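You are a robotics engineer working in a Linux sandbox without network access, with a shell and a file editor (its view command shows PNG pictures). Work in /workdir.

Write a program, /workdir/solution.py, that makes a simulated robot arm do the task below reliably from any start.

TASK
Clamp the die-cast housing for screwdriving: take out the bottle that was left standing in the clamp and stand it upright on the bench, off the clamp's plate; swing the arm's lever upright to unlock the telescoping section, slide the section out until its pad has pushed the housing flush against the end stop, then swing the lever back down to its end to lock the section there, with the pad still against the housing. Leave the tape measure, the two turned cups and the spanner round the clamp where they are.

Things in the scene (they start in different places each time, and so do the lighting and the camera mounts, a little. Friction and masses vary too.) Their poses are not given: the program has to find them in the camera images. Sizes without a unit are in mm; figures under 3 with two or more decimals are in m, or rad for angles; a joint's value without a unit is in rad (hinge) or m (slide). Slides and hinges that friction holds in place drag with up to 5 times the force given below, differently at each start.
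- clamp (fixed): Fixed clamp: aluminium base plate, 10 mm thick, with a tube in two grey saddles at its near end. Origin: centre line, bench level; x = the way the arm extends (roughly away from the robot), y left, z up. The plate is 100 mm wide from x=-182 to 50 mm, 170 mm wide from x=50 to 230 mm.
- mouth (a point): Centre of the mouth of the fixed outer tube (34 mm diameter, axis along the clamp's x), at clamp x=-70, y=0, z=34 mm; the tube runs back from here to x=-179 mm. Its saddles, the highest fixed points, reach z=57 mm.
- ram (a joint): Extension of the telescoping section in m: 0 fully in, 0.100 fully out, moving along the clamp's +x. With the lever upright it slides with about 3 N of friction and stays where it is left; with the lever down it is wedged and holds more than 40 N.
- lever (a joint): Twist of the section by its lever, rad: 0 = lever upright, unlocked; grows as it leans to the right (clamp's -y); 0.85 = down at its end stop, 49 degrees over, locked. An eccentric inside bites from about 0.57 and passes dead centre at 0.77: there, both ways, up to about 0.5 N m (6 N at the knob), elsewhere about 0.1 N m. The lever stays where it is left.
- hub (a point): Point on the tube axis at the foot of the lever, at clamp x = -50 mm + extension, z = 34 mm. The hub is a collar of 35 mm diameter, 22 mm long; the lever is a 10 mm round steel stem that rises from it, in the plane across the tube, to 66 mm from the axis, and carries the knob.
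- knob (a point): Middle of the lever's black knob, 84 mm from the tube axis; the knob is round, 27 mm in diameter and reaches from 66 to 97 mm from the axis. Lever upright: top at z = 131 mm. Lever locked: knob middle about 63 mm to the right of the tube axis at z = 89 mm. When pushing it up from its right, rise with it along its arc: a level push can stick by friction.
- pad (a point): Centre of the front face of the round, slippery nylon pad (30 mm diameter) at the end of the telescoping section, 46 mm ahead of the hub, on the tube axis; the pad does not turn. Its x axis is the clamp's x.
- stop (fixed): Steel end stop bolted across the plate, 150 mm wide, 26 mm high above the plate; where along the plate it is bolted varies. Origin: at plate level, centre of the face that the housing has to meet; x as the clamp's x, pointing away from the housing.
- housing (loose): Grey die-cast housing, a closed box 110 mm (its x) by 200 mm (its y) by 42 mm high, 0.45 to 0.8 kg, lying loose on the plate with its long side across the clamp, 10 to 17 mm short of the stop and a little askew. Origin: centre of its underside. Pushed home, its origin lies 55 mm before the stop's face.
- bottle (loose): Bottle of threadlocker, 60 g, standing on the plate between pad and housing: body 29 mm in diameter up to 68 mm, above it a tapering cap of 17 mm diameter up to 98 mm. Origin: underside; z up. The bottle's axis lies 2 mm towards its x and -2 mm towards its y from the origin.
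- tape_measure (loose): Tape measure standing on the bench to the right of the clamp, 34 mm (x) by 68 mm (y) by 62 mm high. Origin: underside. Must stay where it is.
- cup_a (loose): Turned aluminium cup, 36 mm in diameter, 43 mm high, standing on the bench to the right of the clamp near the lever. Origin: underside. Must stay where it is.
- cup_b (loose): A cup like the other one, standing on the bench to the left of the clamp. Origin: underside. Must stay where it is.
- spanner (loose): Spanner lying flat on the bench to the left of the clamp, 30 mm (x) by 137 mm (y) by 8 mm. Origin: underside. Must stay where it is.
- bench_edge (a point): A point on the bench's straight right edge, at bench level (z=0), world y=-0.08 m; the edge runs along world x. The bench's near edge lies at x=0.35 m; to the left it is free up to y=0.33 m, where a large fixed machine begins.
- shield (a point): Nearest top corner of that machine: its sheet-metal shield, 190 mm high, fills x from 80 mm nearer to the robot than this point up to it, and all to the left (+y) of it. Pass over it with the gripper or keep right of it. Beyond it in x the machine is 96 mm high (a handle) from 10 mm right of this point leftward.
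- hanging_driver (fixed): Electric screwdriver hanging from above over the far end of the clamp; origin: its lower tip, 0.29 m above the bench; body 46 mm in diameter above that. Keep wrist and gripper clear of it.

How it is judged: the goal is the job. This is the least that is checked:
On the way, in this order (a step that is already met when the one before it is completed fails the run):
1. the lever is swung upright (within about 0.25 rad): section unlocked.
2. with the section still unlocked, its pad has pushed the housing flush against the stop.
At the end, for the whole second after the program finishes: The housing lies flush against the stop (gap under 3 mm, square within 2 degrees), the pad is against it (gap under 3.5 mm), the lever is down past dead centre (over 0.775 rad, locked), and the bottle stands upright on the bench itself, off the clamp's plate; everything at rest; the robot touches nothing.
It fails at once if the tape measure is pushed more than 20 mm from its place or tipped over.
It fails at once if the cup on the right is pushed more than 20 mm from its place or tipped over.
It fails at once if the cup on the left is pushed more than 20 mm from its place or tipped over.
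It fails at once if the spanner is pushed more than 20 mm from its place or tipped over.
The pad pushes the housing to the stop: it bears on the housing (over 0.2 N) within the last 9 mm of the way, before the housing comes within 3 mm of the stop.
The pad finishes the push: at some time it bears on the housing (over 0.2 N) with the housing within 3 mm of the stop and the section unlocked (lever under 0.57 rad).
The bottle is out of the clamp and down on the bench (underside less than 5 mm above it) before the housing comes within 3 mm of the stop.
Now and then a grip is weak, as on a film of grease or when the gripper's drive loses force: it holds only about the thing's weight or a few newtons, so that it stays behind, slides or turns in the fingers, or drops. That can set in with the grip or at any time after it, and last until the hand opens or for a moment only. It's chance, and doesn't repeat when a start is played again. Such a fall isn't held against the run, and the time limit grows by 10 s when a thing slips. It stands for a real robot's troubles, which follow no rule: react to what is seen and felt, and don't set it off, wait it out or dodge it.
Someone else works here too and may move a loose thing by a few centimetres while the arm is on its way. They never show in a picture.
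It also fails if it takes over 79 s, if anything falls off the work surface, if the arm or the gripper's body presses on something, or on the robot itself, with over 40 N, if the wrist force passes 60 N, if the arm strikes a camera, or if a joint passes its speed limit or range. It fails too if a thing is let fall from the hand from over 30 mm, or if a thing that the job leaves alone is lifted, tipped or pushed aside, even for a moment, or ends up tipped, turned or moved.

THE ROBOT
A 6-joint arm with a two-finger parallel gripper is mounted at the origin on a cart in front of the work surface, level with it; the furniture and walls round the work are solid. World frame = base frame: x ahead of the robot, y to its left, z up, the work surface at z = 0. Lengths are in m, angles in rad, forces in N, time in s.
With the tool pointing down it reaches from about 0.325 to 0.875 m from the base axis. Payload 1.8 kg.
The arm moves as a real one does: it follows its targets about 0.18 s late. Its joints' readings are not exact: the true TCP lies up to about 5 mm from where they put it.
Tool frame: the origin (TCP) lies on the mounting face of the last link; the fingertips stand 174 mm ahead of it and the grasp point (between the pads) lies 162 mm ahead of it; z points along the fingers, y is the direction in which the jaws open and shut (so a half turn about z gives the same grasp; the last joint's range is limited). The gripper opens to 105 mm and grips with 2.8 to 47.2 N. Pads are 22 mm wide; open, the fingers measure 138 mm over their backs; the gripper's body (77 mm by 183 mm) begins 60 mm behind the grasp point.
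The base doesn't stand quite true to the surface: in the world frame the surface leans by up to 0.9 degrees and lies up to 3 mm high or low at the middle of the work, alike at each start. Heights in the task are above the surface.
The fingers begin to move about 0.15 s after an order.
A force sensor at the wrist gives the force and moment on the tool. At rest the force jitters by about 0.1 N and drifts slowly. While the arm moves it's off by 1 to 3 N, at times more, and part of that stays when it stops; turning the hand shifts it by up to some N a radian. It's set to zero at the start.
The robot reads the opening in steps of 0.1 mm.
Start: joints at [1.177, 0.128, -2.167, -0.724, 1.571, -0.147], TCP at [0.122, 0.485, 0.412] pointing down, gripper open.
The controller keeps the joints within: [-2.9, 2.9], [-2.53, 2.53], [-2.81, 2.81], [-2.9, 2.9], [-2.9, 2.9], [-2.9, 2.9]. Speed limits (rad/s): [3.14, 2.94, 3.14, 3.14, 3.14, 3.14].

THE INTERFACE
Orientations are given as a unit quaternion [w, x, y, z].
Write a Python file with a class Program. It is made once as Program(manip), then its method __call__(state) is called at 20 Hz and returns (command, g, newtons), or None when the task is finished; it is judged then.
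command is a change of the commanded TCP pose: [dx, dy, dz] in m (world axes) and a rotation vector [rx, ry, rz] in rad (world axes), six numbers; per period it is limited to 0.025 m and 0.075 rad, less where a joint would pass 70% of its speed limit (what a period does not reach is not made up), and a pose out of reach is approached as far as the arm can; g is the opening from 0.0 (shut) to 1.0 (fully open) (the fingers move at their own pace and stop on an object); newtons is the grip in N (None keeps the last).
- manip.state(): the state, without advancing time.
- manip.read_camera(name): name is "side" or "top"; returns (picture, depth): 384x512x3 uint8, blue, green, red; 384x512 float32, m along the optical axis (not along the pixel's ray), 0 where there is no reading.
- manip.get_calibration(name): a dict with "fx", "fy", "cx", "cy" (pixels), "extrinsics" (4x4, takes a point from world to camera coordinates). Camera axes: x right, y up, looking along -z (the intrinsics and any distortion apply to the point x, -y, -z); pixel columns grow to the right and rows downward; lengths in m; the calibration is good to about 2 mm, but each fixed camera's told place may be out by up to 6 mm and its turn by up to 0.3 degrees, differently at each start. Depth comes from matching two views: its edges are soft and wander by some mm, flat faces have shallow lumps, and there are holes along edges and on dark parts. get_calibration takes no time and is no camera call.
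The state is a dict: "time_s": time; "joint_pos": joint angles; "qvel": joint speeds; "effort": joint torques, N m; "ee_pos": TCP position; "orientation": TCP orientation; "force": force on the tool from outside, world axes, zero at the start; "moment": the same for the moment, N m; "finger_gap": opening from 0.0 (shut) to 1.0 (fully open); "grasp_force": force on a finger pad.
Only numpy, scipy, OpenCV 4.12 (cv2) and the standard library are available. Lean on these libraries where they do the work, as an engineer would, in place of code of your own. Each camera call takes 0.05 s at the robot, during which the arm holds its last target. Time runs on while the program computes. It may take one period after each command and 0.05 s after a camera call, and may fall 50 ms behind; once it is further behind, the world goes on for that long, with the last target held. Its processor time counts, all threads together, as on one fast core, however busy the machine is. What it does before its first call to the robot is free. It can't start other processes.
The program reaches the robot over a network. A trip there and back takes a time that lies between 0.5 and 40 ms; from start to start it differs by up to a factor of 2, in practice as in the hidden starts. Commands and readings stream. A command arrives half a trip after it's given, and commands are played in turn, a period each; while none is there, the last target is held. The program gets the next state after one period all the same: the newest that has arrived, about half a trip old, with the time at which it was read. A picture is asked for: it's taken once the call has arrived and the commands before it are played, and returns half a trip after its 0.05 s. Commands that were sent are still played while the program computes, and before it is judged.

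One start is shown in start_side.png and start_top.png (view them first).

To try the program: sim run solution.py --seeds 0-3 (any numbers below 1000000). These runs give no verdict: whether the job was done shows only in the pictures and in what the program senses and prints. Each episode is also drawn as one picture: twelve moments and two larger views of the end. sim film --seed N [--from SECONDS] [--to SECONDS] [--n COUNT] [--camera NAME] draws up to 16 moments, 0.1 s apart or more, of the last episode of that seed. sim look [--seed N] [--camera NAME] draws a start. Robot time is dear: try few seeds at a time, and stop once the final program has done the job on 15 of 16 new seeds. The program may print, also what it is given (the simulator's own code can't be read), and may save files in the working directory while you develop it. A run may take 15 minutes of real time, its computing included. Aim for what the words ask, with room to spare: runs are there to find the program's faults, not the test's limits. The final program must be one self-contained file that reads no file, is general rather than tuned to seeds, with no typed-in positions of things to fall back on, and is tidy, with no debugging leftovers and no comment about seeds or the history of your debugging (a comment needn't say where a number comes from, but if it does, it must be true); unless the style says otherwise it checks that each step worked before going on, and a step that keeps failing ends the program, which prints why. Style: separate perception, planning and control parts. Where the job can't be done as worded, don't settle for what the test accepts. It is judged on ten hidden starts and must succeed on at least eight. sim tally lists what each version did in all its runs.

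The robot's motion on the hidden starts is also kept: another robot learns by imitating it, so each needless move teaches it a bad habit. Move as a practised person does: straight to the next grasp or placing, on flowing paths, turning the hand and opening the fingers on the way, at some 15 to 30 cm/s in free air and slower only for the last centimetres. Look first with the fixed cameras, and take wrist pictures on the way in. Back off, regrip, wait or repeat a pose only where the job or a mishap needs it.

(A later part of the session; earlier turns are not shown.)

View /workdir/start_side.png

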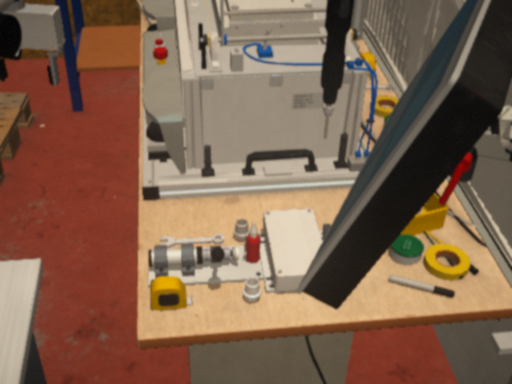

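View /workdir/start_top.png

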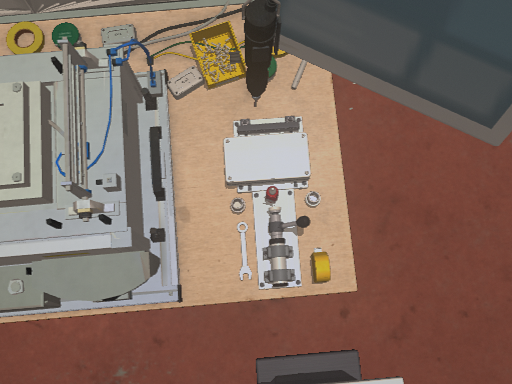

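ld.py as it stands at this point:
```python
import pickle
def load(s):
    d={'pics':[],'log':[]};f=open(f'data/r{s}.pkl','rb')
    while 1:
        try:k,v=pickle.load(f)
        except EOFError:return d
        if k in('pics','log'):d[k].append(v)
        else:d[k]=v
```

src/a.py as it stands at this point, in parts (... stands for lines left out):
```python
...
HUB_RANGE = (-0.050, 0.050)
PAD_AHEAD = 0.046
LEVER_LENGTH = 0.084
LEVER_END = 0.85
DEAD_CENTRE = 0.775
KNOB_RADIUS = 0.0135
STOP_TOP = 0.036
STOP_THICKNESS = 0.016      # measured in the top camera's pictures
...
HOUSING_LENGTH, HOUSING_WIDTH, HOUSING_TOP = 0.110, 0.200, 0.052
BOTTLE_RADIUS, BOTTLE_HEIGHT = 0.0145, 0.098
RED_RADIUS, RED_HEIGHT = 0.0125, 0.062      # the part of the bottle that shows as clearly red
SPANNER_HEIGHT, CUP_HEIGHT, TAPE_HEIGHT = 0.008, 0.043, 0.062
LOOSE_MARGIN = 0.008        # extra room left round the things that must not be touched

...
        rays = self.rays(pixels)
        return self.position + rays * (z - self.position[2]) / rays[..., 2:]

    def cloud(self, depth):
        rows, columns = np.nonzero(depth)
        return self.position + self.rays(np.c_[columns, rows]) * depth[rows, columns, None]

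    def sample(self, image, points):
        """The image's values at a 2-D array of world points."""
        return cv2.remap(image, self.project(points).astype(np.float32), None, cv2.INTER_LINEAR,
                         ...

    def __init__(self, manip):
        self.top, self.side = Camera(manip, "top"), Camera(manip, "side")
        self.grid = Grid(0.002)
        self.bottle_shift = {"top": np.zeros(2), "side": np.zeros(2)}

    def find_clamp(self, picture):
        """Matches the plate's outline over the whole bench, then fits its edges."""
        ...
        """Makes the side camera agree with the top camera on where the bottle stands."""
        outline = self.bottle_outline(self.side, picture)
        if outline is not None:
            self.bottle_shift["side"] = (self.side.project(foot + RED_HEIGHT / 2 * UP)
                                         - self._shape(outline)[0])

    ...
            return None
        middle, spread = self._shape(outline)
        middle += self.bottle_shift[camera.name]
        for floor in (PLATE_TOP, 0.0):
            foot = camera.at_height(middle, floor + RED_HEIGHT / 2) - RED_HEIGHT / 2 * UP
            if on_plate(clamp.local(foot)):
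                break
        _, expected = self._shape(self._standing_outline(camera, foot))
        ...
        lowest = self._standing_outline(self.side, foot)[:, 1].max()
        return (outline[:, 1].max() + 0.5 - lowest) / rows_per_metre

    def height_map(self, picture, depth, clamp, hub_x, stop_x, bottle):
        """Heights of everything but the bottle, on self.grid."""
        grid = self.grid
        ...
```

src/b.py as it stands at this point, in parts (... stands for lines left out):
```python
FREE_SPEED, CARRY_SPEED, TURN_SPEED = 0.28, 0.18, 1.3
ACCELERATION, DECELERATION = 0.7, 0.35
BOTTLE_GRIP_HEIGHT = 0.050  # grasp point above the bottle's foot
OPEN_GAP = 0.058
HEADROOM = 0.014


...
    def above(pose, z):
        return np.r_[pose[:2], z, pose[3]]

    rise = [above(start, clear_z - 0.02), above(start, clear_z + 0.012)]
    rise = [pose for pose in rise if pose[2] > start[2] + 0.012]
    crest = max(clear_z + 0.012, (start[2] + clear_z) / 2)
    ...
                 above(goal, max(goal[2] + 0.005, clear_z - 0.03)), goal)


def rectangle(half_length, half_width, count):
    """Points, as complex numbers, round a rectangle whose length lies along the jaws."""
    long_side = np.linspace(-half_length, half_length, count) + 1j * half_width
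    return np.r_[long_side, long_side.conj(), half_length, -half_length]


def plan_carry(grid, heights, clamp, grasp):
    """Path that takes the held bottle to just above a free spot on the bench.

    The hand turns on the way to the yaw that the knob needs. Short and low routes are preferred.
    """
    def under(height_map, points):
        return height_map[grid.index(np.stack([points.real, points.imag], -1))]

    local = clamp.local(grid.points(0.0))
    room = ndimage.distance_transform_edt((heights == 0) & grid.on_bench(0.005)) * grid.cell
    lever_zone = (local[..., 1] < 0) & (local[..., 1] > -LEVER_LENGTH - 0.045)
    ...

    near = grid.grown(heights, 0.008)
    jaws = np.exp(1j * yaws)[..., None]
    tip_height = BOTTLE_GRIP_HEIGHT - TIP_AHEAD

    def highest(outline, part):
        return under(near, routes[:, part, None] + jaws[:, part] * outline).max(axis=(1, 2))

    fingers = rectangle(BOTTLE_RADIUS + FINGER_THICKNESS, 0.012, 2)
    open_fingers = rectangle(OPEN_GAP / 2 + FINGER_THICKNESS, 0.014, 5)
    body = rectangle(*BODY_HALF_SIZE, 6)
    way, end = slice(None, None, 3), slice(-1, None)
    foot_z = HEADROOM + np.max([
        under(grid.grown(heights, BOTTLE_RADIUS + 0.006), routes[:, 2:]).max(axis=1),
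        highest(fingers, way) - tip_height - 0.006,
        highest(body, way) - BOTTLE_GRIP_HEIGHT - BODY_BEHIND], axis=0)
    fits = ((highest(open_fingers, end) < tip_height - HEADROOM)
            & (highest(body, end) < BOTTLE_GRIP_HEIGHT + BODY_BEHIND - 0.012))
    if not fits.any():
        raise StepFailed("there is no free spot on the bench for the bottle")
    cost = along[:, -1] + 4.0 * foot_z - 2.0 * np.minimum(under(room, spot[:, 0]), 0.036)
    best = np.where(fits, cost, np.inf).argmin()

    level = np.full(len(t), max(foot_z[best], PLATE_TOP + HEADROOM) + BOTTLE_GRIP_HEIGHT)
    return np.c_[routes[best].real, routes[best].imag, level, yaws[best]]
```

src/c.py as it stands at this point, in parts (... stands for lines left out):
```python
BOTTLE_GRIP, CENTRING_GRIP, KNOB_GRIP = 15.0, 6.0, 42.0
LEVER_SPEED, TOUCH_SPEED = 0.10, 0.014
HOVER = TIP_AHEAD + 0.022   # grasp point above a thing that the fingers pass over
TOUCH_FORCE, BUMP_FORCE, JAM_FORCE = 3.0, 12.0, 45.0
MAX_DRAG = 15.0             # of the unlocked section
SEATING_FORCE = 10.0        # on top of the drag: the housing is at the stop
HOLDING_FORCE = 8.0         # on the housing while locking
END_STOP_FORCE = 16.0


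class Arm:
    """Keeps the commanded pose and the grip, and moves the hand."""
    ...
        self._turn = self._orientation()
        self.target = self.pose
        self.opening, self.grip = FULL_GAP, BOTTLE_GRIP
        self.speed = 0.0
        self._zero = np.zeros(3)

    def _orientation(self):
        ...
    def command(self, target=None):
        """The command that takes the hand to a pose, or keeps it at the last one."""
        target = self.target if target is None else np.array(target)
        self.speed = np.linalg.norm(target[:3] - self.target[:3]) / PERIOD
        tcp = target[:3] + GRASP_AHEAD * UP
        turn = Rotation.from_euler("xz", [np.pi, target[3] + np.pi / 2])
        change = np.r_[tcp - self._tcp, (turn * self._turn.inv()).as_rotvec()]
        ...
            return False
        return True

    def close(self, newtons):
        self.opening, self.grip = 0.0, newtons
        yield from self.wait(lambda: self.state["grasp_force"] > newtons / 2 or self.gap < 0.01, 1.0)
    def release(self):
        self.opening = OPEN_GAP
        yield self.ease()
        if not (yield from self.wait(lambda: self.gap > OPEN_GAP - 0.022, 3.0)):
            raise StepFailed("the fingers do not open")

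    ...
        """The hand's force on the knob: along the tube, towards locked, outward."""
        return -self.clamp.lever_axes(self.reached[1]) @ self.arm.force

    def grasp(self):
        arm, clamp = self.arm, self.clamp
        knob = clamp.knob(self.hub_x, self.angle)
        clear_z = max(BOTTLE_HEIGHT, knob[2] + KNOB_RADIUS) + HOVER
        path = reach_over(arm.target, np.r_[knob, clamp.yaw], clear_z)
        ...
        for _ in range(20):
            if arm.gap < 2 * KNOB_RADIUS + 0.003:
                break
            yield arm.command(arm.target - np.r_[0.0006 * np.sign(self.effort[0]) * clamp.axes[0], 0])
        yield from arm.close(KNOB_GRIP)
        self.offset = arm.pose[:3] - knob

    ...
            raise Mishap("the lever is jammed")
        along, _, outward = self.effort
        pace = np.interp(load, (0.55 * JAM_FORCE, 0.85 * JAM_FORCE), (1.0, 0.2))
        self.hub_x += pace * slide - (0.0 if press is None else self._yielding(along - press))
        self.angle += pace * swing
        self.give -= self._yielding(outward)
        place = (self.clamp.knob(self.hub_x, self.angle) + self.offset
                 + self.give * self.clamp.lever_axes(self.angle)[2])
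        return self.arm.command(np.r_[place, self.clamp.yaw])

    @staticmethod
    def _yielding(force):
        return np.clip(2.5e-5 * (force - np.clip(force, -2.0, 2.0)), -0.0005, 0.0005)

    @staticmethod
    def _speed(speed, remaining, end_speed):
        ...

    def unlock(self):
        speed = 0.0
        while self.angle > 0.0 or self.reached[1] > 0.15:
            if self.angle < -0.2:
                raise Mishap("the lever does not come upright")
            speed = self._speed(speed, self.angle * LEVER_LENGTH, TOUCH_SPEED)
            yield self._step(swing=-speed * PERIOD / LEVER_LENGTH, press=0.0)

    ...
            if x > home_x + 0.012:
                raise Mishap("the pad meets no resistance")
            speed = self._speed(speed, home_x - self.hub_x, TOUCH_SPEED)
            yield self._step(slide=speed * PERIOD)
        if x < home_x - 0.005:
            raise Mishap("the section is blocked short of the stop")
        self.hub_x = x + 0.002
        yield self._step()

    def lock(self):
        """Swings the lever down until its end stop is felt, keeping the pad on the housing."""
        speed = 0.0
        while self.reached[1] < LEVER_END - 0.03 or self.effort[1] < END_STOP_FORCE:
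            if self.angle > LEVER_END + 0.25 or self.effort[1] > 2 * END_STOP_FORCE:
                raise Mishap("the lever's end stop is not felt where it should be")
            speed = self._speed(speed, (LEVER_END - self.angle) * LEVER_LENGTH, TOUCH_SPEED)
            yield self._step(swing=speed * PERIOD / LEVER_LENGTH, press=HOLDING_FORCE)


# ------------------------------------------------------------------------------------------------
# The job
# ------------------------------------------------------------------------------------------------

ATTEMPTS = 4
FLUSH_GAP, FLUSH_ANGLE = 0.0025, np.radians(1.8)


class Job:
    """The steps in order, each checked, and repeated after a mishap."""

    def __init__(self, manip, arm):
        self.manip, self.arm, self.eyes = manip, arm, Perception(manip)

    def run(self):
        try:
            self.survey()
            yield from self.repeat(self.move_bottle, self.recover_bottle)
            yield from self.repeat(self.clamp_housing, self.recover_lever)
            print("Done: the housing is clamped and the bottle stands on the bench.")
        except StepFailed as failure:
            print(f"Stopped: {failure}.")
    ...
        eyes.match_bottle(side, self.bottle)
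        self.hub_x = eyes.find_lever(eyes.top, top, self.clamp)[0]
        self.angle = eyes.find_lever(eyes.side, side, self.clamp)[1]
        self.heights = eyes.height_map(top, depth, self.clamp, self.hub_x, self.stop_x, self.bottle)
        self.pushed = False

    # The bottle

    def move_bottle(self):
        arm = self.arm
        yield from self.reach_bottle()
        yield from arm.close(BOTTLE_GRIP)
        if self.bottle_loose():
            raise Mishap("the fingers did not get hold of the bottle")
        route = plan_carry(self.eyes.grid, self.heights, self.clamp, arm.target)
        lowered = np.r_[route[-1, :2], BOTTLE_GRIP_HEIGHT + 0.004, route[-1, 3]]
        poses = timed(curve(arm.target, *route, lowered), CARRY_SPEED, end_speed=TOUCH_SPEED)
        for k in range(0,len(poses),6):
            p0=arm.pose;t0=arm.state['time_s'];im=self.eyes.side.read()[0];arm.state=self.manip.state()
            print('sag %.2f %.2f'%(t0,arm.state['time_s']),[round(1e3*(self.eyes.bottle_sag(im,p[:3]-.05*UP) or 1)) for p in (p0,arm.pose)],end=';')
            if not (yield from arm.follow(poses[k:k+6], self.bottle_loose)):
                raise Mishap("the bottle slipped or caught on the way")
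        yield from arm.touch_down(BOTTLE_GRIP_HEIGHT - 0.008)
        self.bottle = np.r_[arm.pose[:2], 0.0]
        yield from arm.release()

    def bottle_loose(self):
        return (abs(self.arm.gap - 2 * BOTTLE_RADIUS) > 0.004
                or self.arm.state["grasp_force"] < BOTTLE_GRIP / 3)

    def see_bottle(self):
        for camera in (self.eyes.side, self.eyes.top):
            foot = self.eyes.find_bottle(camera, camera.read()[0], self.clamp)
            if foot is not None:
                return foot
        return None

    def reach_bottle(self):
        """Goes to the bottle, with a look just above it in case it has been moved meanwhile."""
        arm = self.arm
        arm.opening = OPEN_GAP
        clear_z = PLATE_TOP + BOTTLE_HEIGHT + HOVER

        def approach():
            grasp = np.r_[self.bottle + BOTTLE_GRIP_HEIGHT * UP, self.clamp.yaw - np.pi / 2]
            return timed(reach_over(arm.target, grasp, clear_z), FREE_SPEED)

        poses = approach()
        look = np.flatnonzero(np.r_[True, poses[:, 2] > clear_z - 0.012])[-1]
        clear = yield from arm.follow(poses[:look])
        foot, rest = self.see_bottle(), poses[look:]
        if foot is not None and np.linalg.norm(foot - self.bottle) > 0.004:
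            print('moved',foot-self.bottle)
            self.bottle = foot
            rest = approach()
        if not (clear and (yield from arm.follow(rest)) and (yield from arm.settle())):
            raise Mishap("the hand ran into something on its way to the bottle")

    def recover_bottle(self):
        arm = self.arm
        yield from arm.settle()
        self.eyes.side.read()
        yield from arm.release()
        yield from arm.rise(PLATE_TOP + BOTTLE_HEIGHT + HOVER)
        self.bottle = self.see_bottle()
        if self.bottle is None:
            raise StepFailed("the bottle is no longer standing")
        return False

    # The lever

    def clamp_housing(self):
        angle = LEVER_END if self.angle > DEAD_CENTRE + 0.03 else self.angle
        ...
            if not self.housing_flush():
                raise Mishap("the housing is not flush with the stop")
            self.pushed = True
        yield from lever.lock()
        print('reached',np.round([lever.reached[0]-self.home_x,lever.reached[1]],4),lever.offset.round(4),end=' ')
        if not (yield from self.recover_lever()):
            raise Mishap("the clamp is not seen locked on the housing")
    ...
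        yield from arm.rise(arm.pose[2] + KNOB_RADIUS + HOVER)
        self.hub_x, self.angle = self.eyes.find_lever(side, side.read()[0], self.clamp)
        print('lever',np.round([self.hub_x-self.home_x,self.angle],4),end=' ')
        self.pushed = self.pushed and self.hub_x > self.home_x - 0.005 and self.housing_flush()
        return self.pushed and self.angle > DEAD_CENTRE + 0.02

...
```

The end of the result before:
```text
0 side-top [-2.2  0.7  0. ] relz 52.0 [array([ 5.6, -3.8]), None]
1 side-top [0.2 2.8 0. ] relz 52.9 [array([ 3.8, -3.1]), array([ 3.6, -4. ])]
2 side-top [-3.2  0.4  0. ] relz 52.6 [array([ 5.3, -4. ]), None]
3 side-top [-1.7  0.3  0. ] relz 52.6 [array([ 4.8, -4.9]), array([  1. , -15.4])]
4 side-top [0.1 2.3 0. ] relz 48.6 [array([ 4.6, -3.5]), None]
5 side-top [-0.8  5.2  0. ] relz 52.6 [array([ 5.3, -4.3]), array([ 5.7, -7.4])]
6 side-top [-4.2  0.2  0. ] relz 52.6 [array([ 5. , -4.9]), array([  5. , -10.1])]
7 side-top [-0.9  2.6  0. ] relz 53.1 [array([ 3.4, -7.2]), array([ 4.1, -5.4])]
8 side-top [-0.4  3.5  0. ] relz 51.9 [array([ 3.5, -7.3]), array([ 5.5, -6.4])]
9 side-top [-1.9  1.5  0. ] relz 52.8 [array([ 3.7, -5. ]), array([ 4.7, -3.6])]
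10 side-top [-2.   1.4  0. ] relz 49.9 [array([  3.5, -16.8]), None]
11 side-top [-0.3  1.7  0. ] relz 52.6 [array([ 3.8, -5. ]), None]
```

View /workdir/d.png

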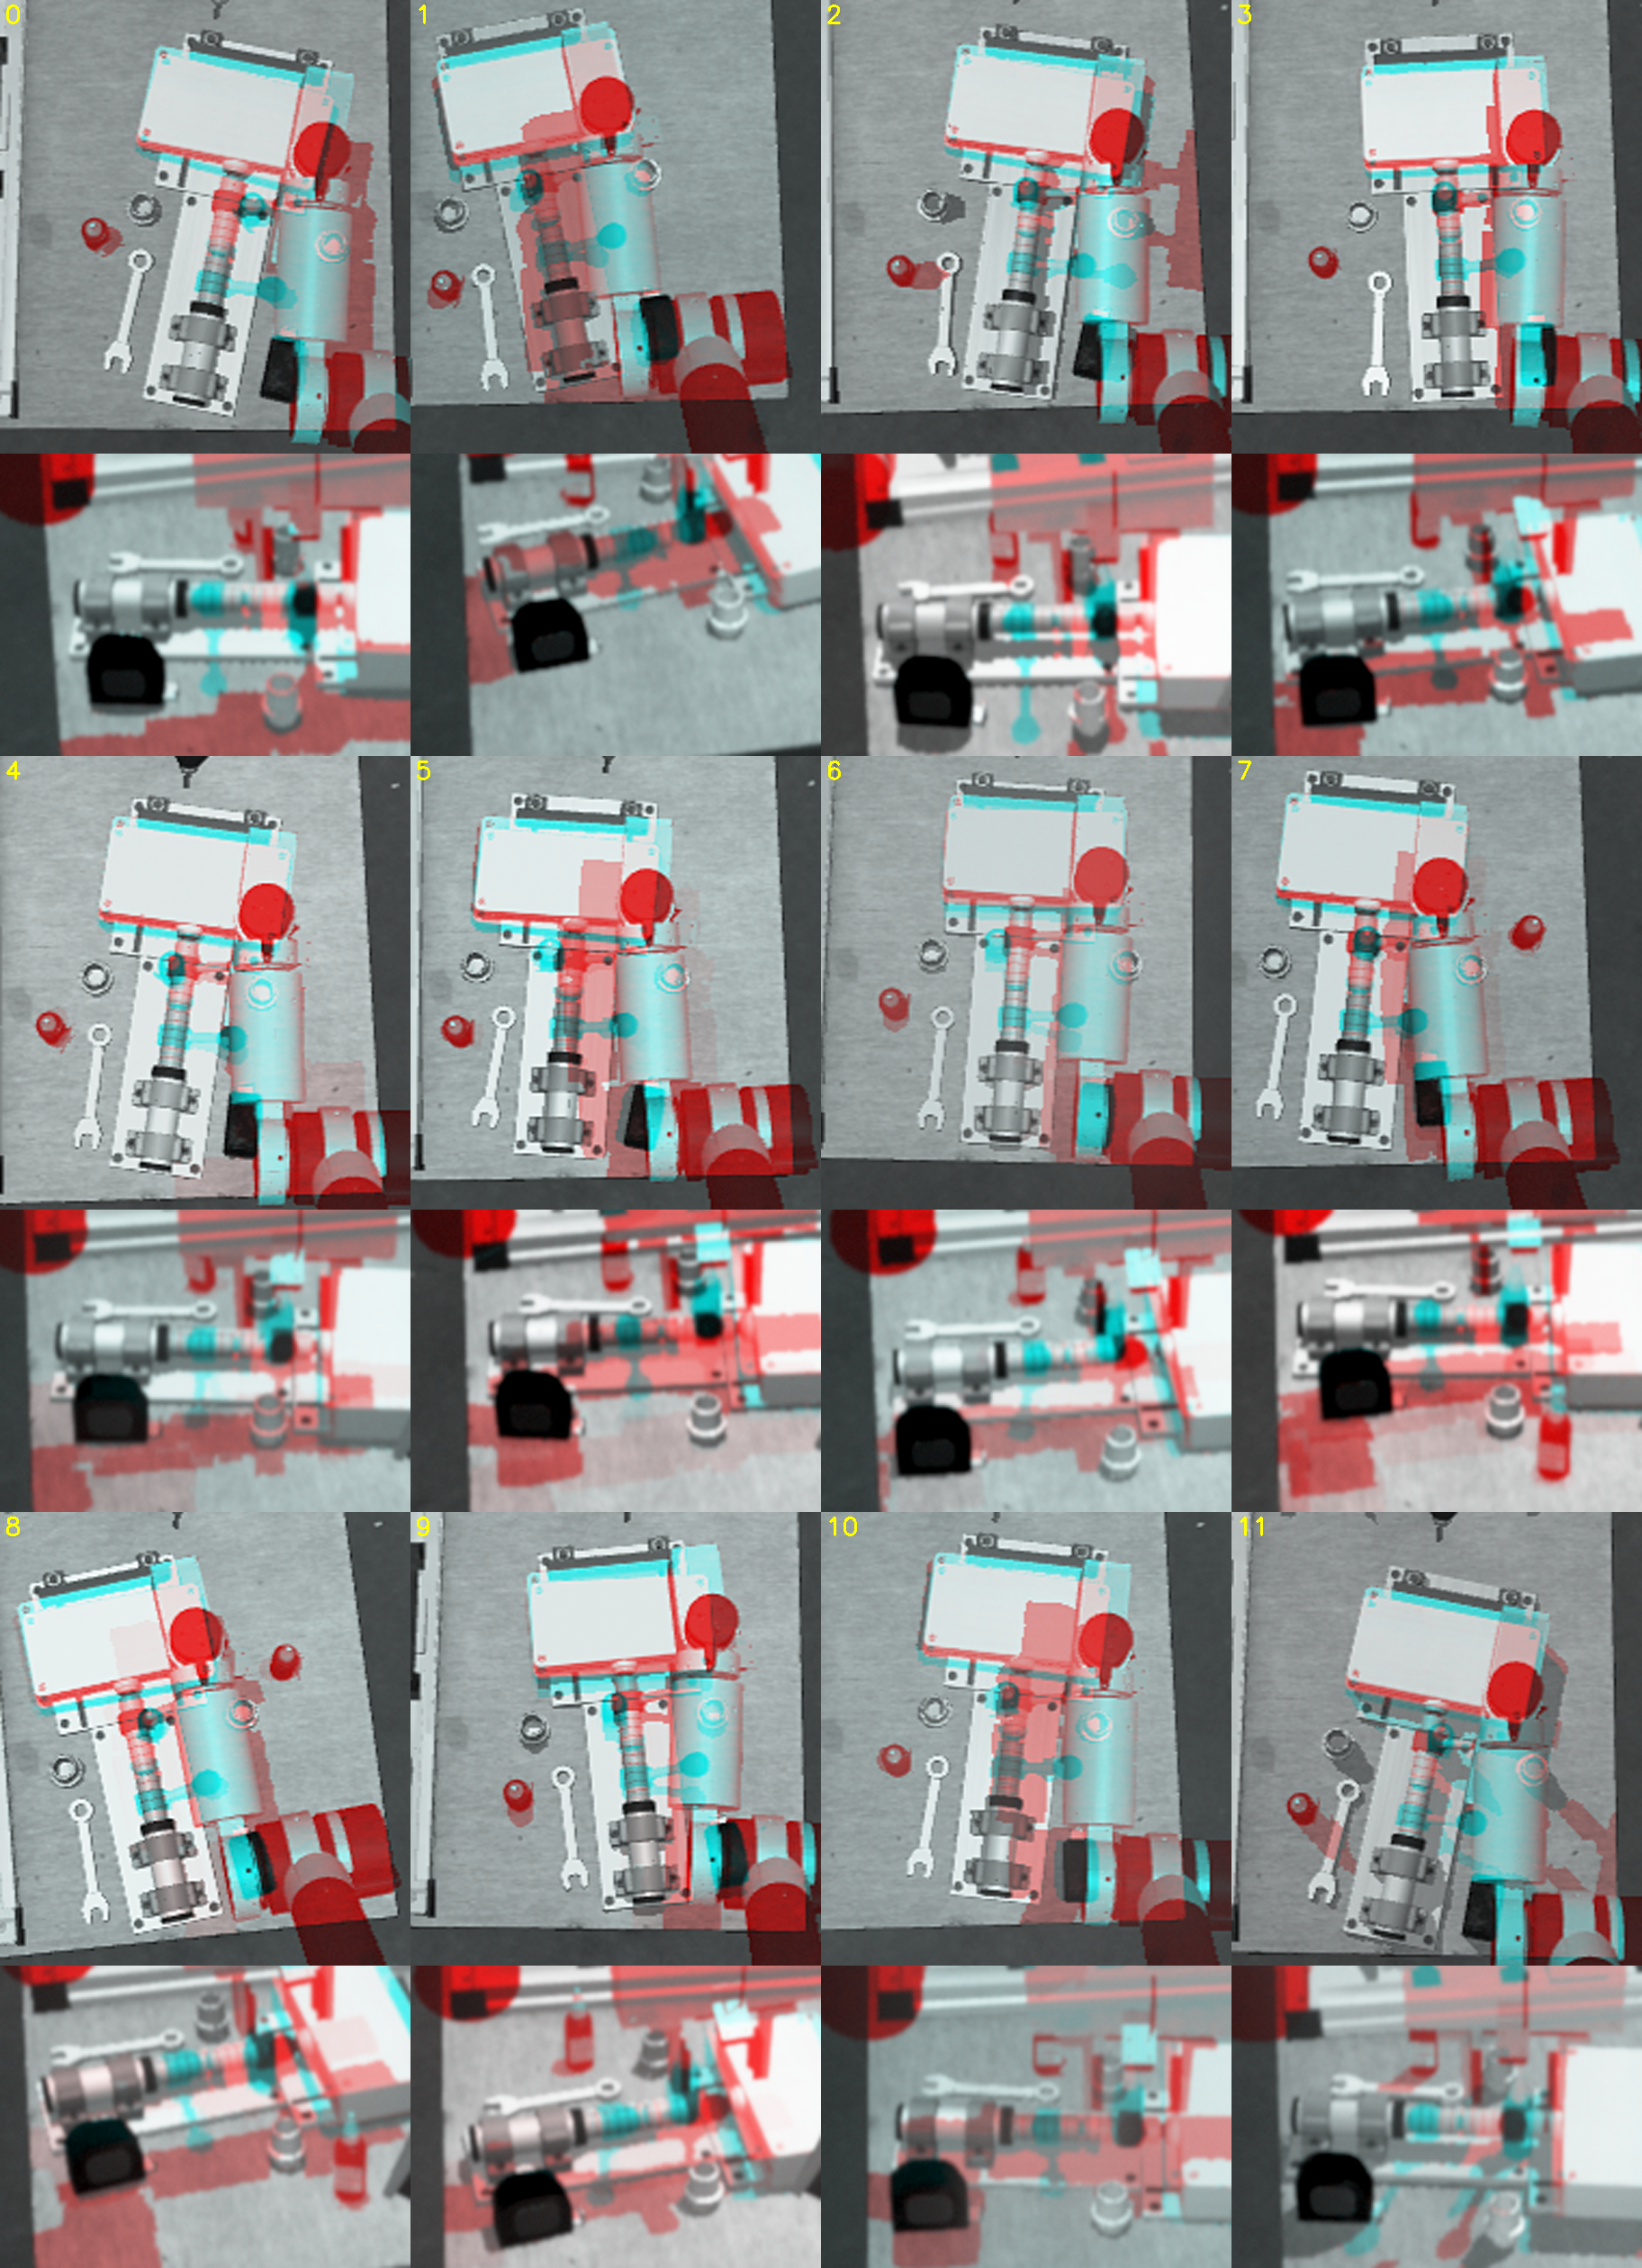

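```bash
cd /workdir; python3 - <<'E'
def sub(s,a,b):
    assert s.count(a)==1,(s.count(a),a);return s.replace(a,b)
def span(s,a,b,new):
    i=s.index(a);j=s.index(b,i);return s[:i]+new+s[j:]
s=open('src/a.py').read()
s=sub(s,"SPANNER_HEIGHT, CUP","RED_MIDDLE = {\"top\": 0.042, \"side\": 0.031}  # height of its middle, as each camera sees it\nSPANNER_HEIGHT, CUP")
s=sub(s,'foot + RED_HEIGHT / 2 * UP)','foot + RED_MIDDLE["side"] * UP)')
s=sub(s,'''        for floor in (PLATE_TOP, 0.0):
            foot = camera.at_height(middle, floor + RED_HEIGHT / 2) - RED_HEIGHT / 2 * UP
''','''        for floor in (PLATE_TOP, 0.0):
            foot = np.r_[camera.at_height(middle, floor + RED_MIDDLE[camera.name])[:2], floor]
''')
s=sub(s,"LEVER_END = 0.85\nDEAD_CENTRE = 0.775\n","LEVER_BITES, DEAD_CENTRE, LEVER_END = 0.57, 0.775, 0.85\n")
s=sub(s,"        self.grid = Grid(0.002)\n","        self.grid = Grid(0.002)\n        self.occupied = np.zeros(self.grid.x.shape, np.uint8)\n")
s=s[:s.index("    def height_map")]+'''    def fixed_heights(self, depth, clamp, hub_x, stop_x):
        """Heights, on self.grid, of the locked clamp, the housing and the machine."""
        grid = self.grid
        local = clamp.local(grid.points(0.0))
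        x, y, plate = local[..., 0], local[..., 1], on_plate(local)
        _, knob_y, knob_z = clamp.local(clamp.knob(hub_x, LEVER_END))
        housing = (x > stop_x - HOUSING_LENGTH - 0.02) & (np.abs(y) < HOUSING_WIDTH / 2 + 0.015)
        heights = np.max([where * height for where, height in (
            (plate, PLATE_TOP),
            (housing, HOUSING_TOP),
            (plate & (x < MOUTH_X) & (np.abs(y) < 0.037), SADDLE_TOP),
            (plate & (x < hub_x + PAD_AHEAD) & (np.abs(y) < HUB_RADIUS), AXIS_HEIGHT + HUB_RADIUS),
            (np.hypot(x - hub_x, y - np.clip(y, knob_y, 0)) < KNOB_RADIUS, knob_z + KNOB_RADIUS),
            (grid.y > BENCH_LEFT, MACHINE_HEIGHT))], axis=0)
        cloud = self.top.cloud(depth).reshape(-1, 3)
        tall = cloud[(cloud[:, 0] > BENCH_NEAR) & (cloud[:, 1] > BENCH_LEFT)
                     & (cloud[:, 2] > MACHINE_HEIGHT + 0.03)]
        np.maximum.at(heights, grid.index(tall), tall[:, 2])
        return heights.astype(np.float32)

    def loose_heights(self, picture, depth, fixed, bottle):
        """Heights of the things round the clamp. What the arm hides stays as it was last seen."""
        grid = self.grid
        places = grid.points(0.015)
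        overhead = ((depth > 0) & (self.top.cloud(depth)[..., 2] > 0.13)).astype(np.uint8)
        hidden = self.top.sample(cv2.dilate(overhead, np.ones((13, 13))), places) > 0
        seen = grid.on_bench(0.006) & (grid.grown(fixed, 0.005) == 0) & ~hidden
        view = self.top.sample(blueness(picture), places)
        self.occupied[seen] = np.abs(view[seen] - np.median(view[seen])) > 0.11
        occupied = cv2.morphologyEx(self.occupied, cv2.MORPH_CLOSE, np.ones((3, 3)))
        x, y, _ = self.top.at_height(self.top.project(bottle + RED_MIDDLE["top"] * UP), 0.015)
        occupied[np.hypot(grid.x - x, grid.y - y) < BOTTLE_RADIUS + 0.007] = 0
        lever = (fixed > MACHINE_HEIGHT + 0.002) & grid.on_bench(0.0)
        occupied[grid.grown(lever.astype(np.uint8), 0.012) > 0] = 0

        heights = np.zeros_like(fixed)
        for outline in cv2.findContours(occupied, cv2.RETR_EXTERNAL, cv2.CHAIN_APPROX_SIMPLE)[0]:
            width, length = np.sort(cv2.minAreaRect(outline)[1]) * grid.cell
            if width < 0.008:
                continue
            if length > 0.1 and cv2.contourArea(outline) * grid.cell ** 2 < 0.02 * length:
                height = SPANNER_HEIGHT if length < 0.155 else CUP_HEIGHT
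            else:
                height = CUP_HEIGHT if length < 0.055 else TAPE_HEIGHT
                outline = cv2.convexHull(outline)
            thing = cv2.drawContours(np.zeros_like(fixed), [outline], 0, height, cv2.FILLED)
            heights = np.maximum(heights, thing)
        return grid.grown(heights, LOOSE_MARGIN)

'''
s=span(s,"    def cloud(","    def sample(",'''    def cloud(self, depth):
        pixels = np.dstack(np.indices(depth.shape)[::-1])
        return self.position + self.rays(pixels) * depth[..., None]

''')
open('src/a.py','w').write(s)

s=open('src/b.py').read()
s=sub(s,"HEADROOM = 0.014","HEADROOM = 0.016\nCARRY_HEIGHT = 0.030        # least height of the bottle's foot on the way")
s=sub(s,"tip_height - 0.006,","tip_height,")
s=sub(s,"OPEN_GAP = 0.058","TIP_HEIGHT = BOTTLE_GRIP_HEIGHT - TIP_AHEAD\nOPEN_GAP = 0.058")
s=sub(s,"    tip_height = BOTTLE_GRIP_HEIGHT - TIP_AHEAD\n","").replace("tip_height","TIP_HEIGHT")
s=sub(s,'''    def under(height_map, points):
        return height_map[grid.index(np.stack([points.real, points.imag], -1))]

''','').replace("under(","under(grid, ")
s=sub(s,'''    fingers = rectangle(BOTTLE_RADIUS + FINGER_THICKNESS, 0.012, 2)
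    open_fingers = rectangle(OPEN_GAP / 2 + FINGER_THICKNESS, 0.014, 5)
    body = rectangle(*BODY_HALF_SIZE, 6)
''','').replace("highest(fingers","highest(SHUT_FINGERS").replace("highest(open_fingers","highest(OPEN_FINGERS").replace("highest(body","highest(BODY")
s=sub(s,"def plan_carry",'''SHUT_FINGERS = rectangle(BOTTLE_RADIUS + FINGER_THICKNESS, 0.012, 2)
OPEN_FINGERS = rectangle(OPEN_GAP / 2 + FINGER_THICKNESS, 0.014, 5)
BODY = rectangle(*BODY_HALF_SIZE, 6)


def under(grid, values, points):
    return values[grid.index(np.stack([points.real, points.imag], -1))]


def plan_grasp(grid, heights, clamp, foot):
    """Pose for gripping the bottle: jaws across the clamp, or as near to that as there is room."""
    yaws = clamp.yaw + np.radians([-90, -70, -110, -45, -135, -20, 0])
    tips = complex(*foot[:2]) + np.exp(1j * yaws)[:, None] * OPEN_FINGERS
    blocked = under(grid, heights, tips) > foot[2] + TIP_HEIGHT - 0.004
    return np.r_[foot + BOTTLE_GRIP_HEIGHT * UP, yaws[blocked.sum(axis=1).argmin()]]


def plan_carry''')
s=sub(s,"- BODY_BEHIND], axis=0)\n","- BODY_BEHIND], axis=0)\n    foot_z = np.maximum(foot_z, CARRY_HEIGHT)\n")
s=sub(s,"max(foot_z[best], PLATE_TOP + HEADROOM)","foot_z[best]")
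s=span(s,"    rise = [above(start, clear_z - 0.02)","def rectangle",'''    if np.linalg.norm(goal[:2] - start[:2]) < 0.008 and abs(goal[3] - start[3]) < 0.1:
        return curve(start, above(goal, (start[2] + goal[2]) / 2), goal)
    rise = [above(start, z) for z in (clear_z - 0.02, clear_z + 0.012) if z > start[2] + 0.012]
    crest = max(clear_z + 0.012, (start[2] + clear_z) / 2)
    return curve(start, *rise, above(goal, crest),
                 above(goal, max(goal[2] + 0.005, clear_z - 0.03)), goal)


''')
open('src/b.py','w').write(s)

s=open('src/c.py').read()
s=sub(s,"        self.speed = 0.0\n","");s=sub(s,"        self.speed = np.linalg.norm(target[:3] - self.target[:3]) / PERIOD\n","")
s=sub(s,"END_STOP_FORCE = 16.0\n","END_STOP_FORCE = 16.0\nUPRIGHT = 0.04              # lever angle, just clear of its upright stop\n")
s=sub(s,'''        self.hub_x += pace * slide - (0.0 if press is None else self._yielding(along - press))
        self.angle += pace * swing
        self.give -= self._yielding(outward)
''','''        self.hub_x += pace * slide - (0.0 if press is None else self._yielding(along - press, 6.0))
        self.angle += pace * swing
        self.give -= self._yielding(outward, 4.0)
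''')
s=span(s,"    def _yielding(","    @staticmethod",'''    def _yielding(force, allowed):
        """How far to give way in one period to a force beyond the allowed size."""
        return np.clip(2.5e-5 * (force - np.clip(force, -allowed, allowed)), -0.0005, 0.0005)

''')
s=sub(s,"self.angle > 0.0 or self.reached[1] > 0.15","self.angle > UPRIGHT or self.reached[1] > 0.24")
s=sub(s,"self._speed(speed, self.angle * LEVER_LENGTH, TOUCH_SPEED)","self._speed(speed, (self.angle - UPRIGHT) * LEVER_LENGTH, TOUCH_SPEED / 2)")
s=sub(s,"            yield self._step(slide=speed * PERIOD)\n","            sideways = self._yielding(self.effort[1], 10.0) / LEVER_LENGTH\n            yield self._step(slide=speed * PERIOD, swing=-sideways)\n")
s=sub(s,'''housing."""
        speed = 0.0
''','''housing."""
        speed, seated_x = 0.0, self.reached[0]
''')
s=sub(s,"press=HOLDING_FORCE)\n","press=HOLDING_FORCE)\n        return self.reached[0] > seated_x - 0.003\n")
s=sub(s,'''"""Swings the lever down until its end stop is felt, keeping the pad on the housing."""''','''"""Swings the lever down until its end stop is felt; True if the pad kept its place."""''')
s=sub(s,'''            yield arm.command(arm.target - np.r_[0.0006 * np.sign(self.effort[0]) * clamp.axes[0], 0])
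''','''            centring = -0.0006 * np.sign(self.effort[0]) * clamp.axes[0]
            yield arm.command(arm.target + np.r_[centring, 0.0])
''')
s=sub(s,"    def grasp(self):\n",'    def grasp(self):\n        """Goes to the knob, shuts lightly, centres the jaws on it by feel, then grips hard."""\n')
s=sub(s,"eyes.height_map(top, depth, self.clamp, self.hub_x, self.stop_x, self.bottle)\n        self.pushed = False\n",'''eyes.fixed_heights(depth, self.clamp, self.hub_x, self.stop_x)
        self.map_bench(top, depth)

    def map_bench(self, picture, depth):
        loose = self.eyes.loose_heights(picture, depth, self.fixed, self.bottle)
        self.heights = np.maximum(self.fixed, loose)
''').replace("self.heights = eyes.fixed","self.fixed = eyes.fixed")
s=sub(s,"        self.manip, self.arm, self.eyes = manip, arm, Perception(manip)\n",'''        self.arm, self.eyes = arm, Perception(manip)
        self.at_bottle = False      # the fingers stand round the bottle, at its pick-up place
        self.pushed = False         # the pad holds the housing against the stop
''')
s=sub(s,'''self.recover_lever)
            print''','''self.leave_lever)
            if not self.bottle_cleared():
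                raise StepFailed("the housing is clamped, but the bottle is not seen standing")
            print''').replace("recover_lever","leave_lever")
s=span(s,"    def move_bottle","    def see_bottle",'''    def move_bottle(self):
        if not self.at_bottle:
            yield from self.reach_bottle()
        yield from self.arm.close(BOTTLE_GRIP)
        self.at_bottle = not self.bottle_lost()
        if not self.at_bottle:
            raise Mishap("the fingers missed the bottle")
        yield from self.lift_bottle()
        self.at_bottle = False
        yield from self.place_bottle()
        if not self.bottle_cleared():
            raise Mishap("the bottle is not seen standing on the bench")

    def lift_bottle(self):
        """Lifts the bottle; if it is felt or seen not to come along, lowers it again."""
        arm, eyes = self.arm, self.eyes

        def sag():
            return eyes.bottle_sag(eyes.side.read()[0], arm.pose[:3] - BOTTLE_GRIP_HEIGHT * UP)

        grasp, start_z, before = arm.target, arm.pose[2], sag()
        lift = timed(curve(grasp, self.route[0]), CARRY_SPEED)
        if (yield from arm.follow(lift, self.grip_weak)):
            yield from arm.wait(lambda: arm.pose[2] > start_z + 0.010, 0.4)
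            after = sag()
            if not self.grip_weak() and (None in (before, after) or after - before < 0.006):
                return
        yield from arm.follow(timed(curve(arm.target, grasp), CARRY_SPEED / 3))
        yield from arm.settle()
        raise Mishap("the grip on the bottle was weak")

    def place_bottle(self):
        """Carries the bottle to its spot, sets it down by feel and lets go."""
        arm = self.arm

        def lost():
            if self.grip_weak():
                arm.grip = FIRM_GRIP
            return self.bottle_lost()

        lowered = np.r_[self.route[-1, :2], BOTTLE_GRIP_HEIGHT + 0.004, self.route[-1, 3]]
        poses = timed(curve(*self.route, lowered), CARRY_SPEED, end_speed=TOUCH_SPEED)
        arrived = yield from arm.follow(poses, lost)
        if arm.gap > EMPTY_GAP:
            yield from arm.touch_down(BOTTLE_GRIP_HEIGHT - 0.008)
        yield from arm.release()
        if not arrived:
            raise Mishap("the bottle slipped or caught on the way")

    def grip_weak(self):
        return self.arm.state["grasp_force"] < 0.8 * BOTTLE_GRIP

    def bottle_lost(self):
        return abs(self.arm.gap - 2 * BOTTLE_RADIUS) > 0.004

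    def bottle_cleared(self):
        """Looks for the bottle; True if it stands on the bench, off the plate."""
        self.bottle = self.see_bottle()
        return not (self.bottle is None
                    or on_plate(self.clamp.local(self.bottle), BOTTLE_RADIUS + 0.003))

''')
s=span(s,"    def reach_bottle","    # The lever",'''    def reach_bottle(self):
        """Goes to the bottle, looking again on the way in, in case something has been moved."""
        arm, eyes = self.arm, self.eyes
        arm.opening = OPEN_GAP

        def approach():
            grasp = plan_grasp(eyes.grid, self.heights, self.clamp, self.bottle)
            return timed(reach_over(arm.target, grasp, OVER_BOTTLE), FREE_SPEED)

        poses = approach()
        look = np.flatnonzero(np.r_[True, poses[:, 2] > OVER_BOTTLE - 0.012])[-1]
        clear = yield from arm.follow(poses[:look])
        foot, rest = self.see_bottle(), poses[look:]
        if foot is not None and np.linalg.norm(foot - self.bottle) > 0.004:
            self.bottle = foot
            rest = approach()
        if not (clear and (yield from arm.follow(rest)) and (yield from arm.settle())):
            raise Mishap("the hand ran into something on its way to the bottle")
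        yield arm.shut(BOTTLE_GRIP)     # the fingers close while the route is planned
        self.map_bench(*eyes.top.read())
        self.route = plan_carry(eyes.grid, self.heights, self.clamp, arm.target)

    def recover_bottle(self):
        """Opens the hand and finds the bottle again; True if it already stands on the bench."""
        yield from self.arm.release(ease=not self.at_bottle)
        if self.at_bottle:
            return False
        yield from self.arm.rise(OVER_BOTTLE)
        cleared = self.bottle_cleared()
        if self.bottle is None:
            raise StepFailed("the bottle has fallen over or is out of sight")
        return cleared

''')
s=span(s,"    def close(self","        if not (yield from self.wait(lambda: self.gap > OPEN",'''    def shut(self, newtons):
        self.opening, self.grip = 0.0, newtons
        return self.command()

    def close(self, newtons):
        yield self.shut(newtons)
        yield from self.wait(
            lambda: self.state["grasp_force"] > 0.8 * newtons or self.gap < EMPTY_GAP, 0.8)

    def release(self, ease=True):
        self.opening = OPEN_GAP
        yield self.ease() if ease else self.command()
''')
s=s.replace("KNOB_GRIP","FIRM_GRIP")
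s=sub(s,"TOUCH_FORCE, BUMP","EMPTY_GAP = 0.004\nTOUCH_FORCE, BUMP")
s=sub(s,"ATTEMPTS = 4\n","ATTEMPTS = 4\nOVER_BOTTLE = PLATE_TOP + BOTTLE_HEIGHT + HOVER\n")
s=sub(s,"        yield from lever.lock()\n","        self.pushed = yield from lever.lock()\n")
s=sub(s,"self.pushed = self.pushed and self.hub_x > self.home_x - 0.005 and self.housing_flush()","self.pushed = (self.pushed and self.angle > LEVER_BITES\n                       and self.hub_x > self.home_x - 0.005 and self.housing_flush())")
s=''.join(l for l in s.splitlines(True) if "print('" not in l)
open('src/c.py','w').write(s)

s=open('src/dbg.py').read()
s+='''
def _spy(cls,name):
    f=getattr(cls,name)
    def g(*a):
        r=f(*a[1:]) if name=='find_lever' else f(*a)
        print(name[-5:],None if r is None else np.round(np.array(r)*1e3,1),end=' ');return r
    setattr(cls,name,g)
for n in('housing_fit','find_lever','bottle_sag','find_stop'):_spy(Perception,n)
'''
open('src/dbg.py','w').write(s)
E
cat > off3.py <<'E'
exec(open('off.py').read().split('O=[]')[0]);from ld import load
O=[]
for s in sys.argv[1:]:
    d=load(s);p=Perception(M(d));T=[r for t,k,r in d['pics'] if k=='top']
    p.top.register(T[0][0]);c=p.find_clamp(T[0][0]);st=p.find_stop(T[0][0],c);l=p.find_lever(p.top,T[0][0],c);b=p.find_bottle(p.top,T[0][0],c)
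    F=p.fixed_heights(T[0][1],c,l[0],st);H0=np.maximum(F,p.loose_heights(*T[0],F,b));H=np.maximum(F,p.loose_heights(*T[1],F,b))
    G=plan_grasp(p.grid,H0,c,b);P=plan_carry(p.grid,H,c,G);print(s,np.degrees(G[3]-c.yaw).round(),(H!=H0).sum(),c.local(P[-1,:3])*1e3)
    g=Grid(.00125);v=p.top.sample(T[1][0],g.points(.01));h=H[p.grid.index(g.points(0))]
    col=cv2.applyColorMap(np.clip(h/.11*255,0,255).astype('u1'),cv2.COLORMAP_TURBO);e=h>cv2.erode(h,np.ones((3,3)));v[e]=col[e]
    for q in P: i,j=g.index(q);cv2.circle(v,(int(j),int(i)),1,(0,160,0))
    cv2.circle(v,(int(j),int(i)),11,(0,160,0));O.append(v[::-1,::-1])
O+=[O[0]*0]*(-len(O)%4);cv2.imwrite('o.png',np.vstack([np.hstack(O[i:i+4]) for i in range(0,len(O),4)]))
E
python3 off3.py 0 1 2 3 4 5 6 7 8 9 10 11
```

View /workdir/o.png

```text
0 -90.0 509 [-102.6  123.4   80. ]
1 -90.0 516 [  -7.3 -166.2  109. ]
2 -90.0 522 [ 56.7 157.5 109. ]
3 -90.0 489 [  40.3 -145.6  109. ]
4 -90.0 529 [ 45.9 151.8 109. ]
5 -90.0 575 [101.4 138.4 118. ]
6 -90.0 429 [-113.8  127.9   80. ]
7 -90.0 543 [ -17.8 -171.1  109. ]
8 -90.0 640 [-90.2 122.1  80. ]
9 -90.0 522 [ 65.2 157.1 109. ]
10 -90.0 500 [ 41.8 146.3 109. ]
11 -90.0 496 [ -49.4 -140.4  109. ]
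```

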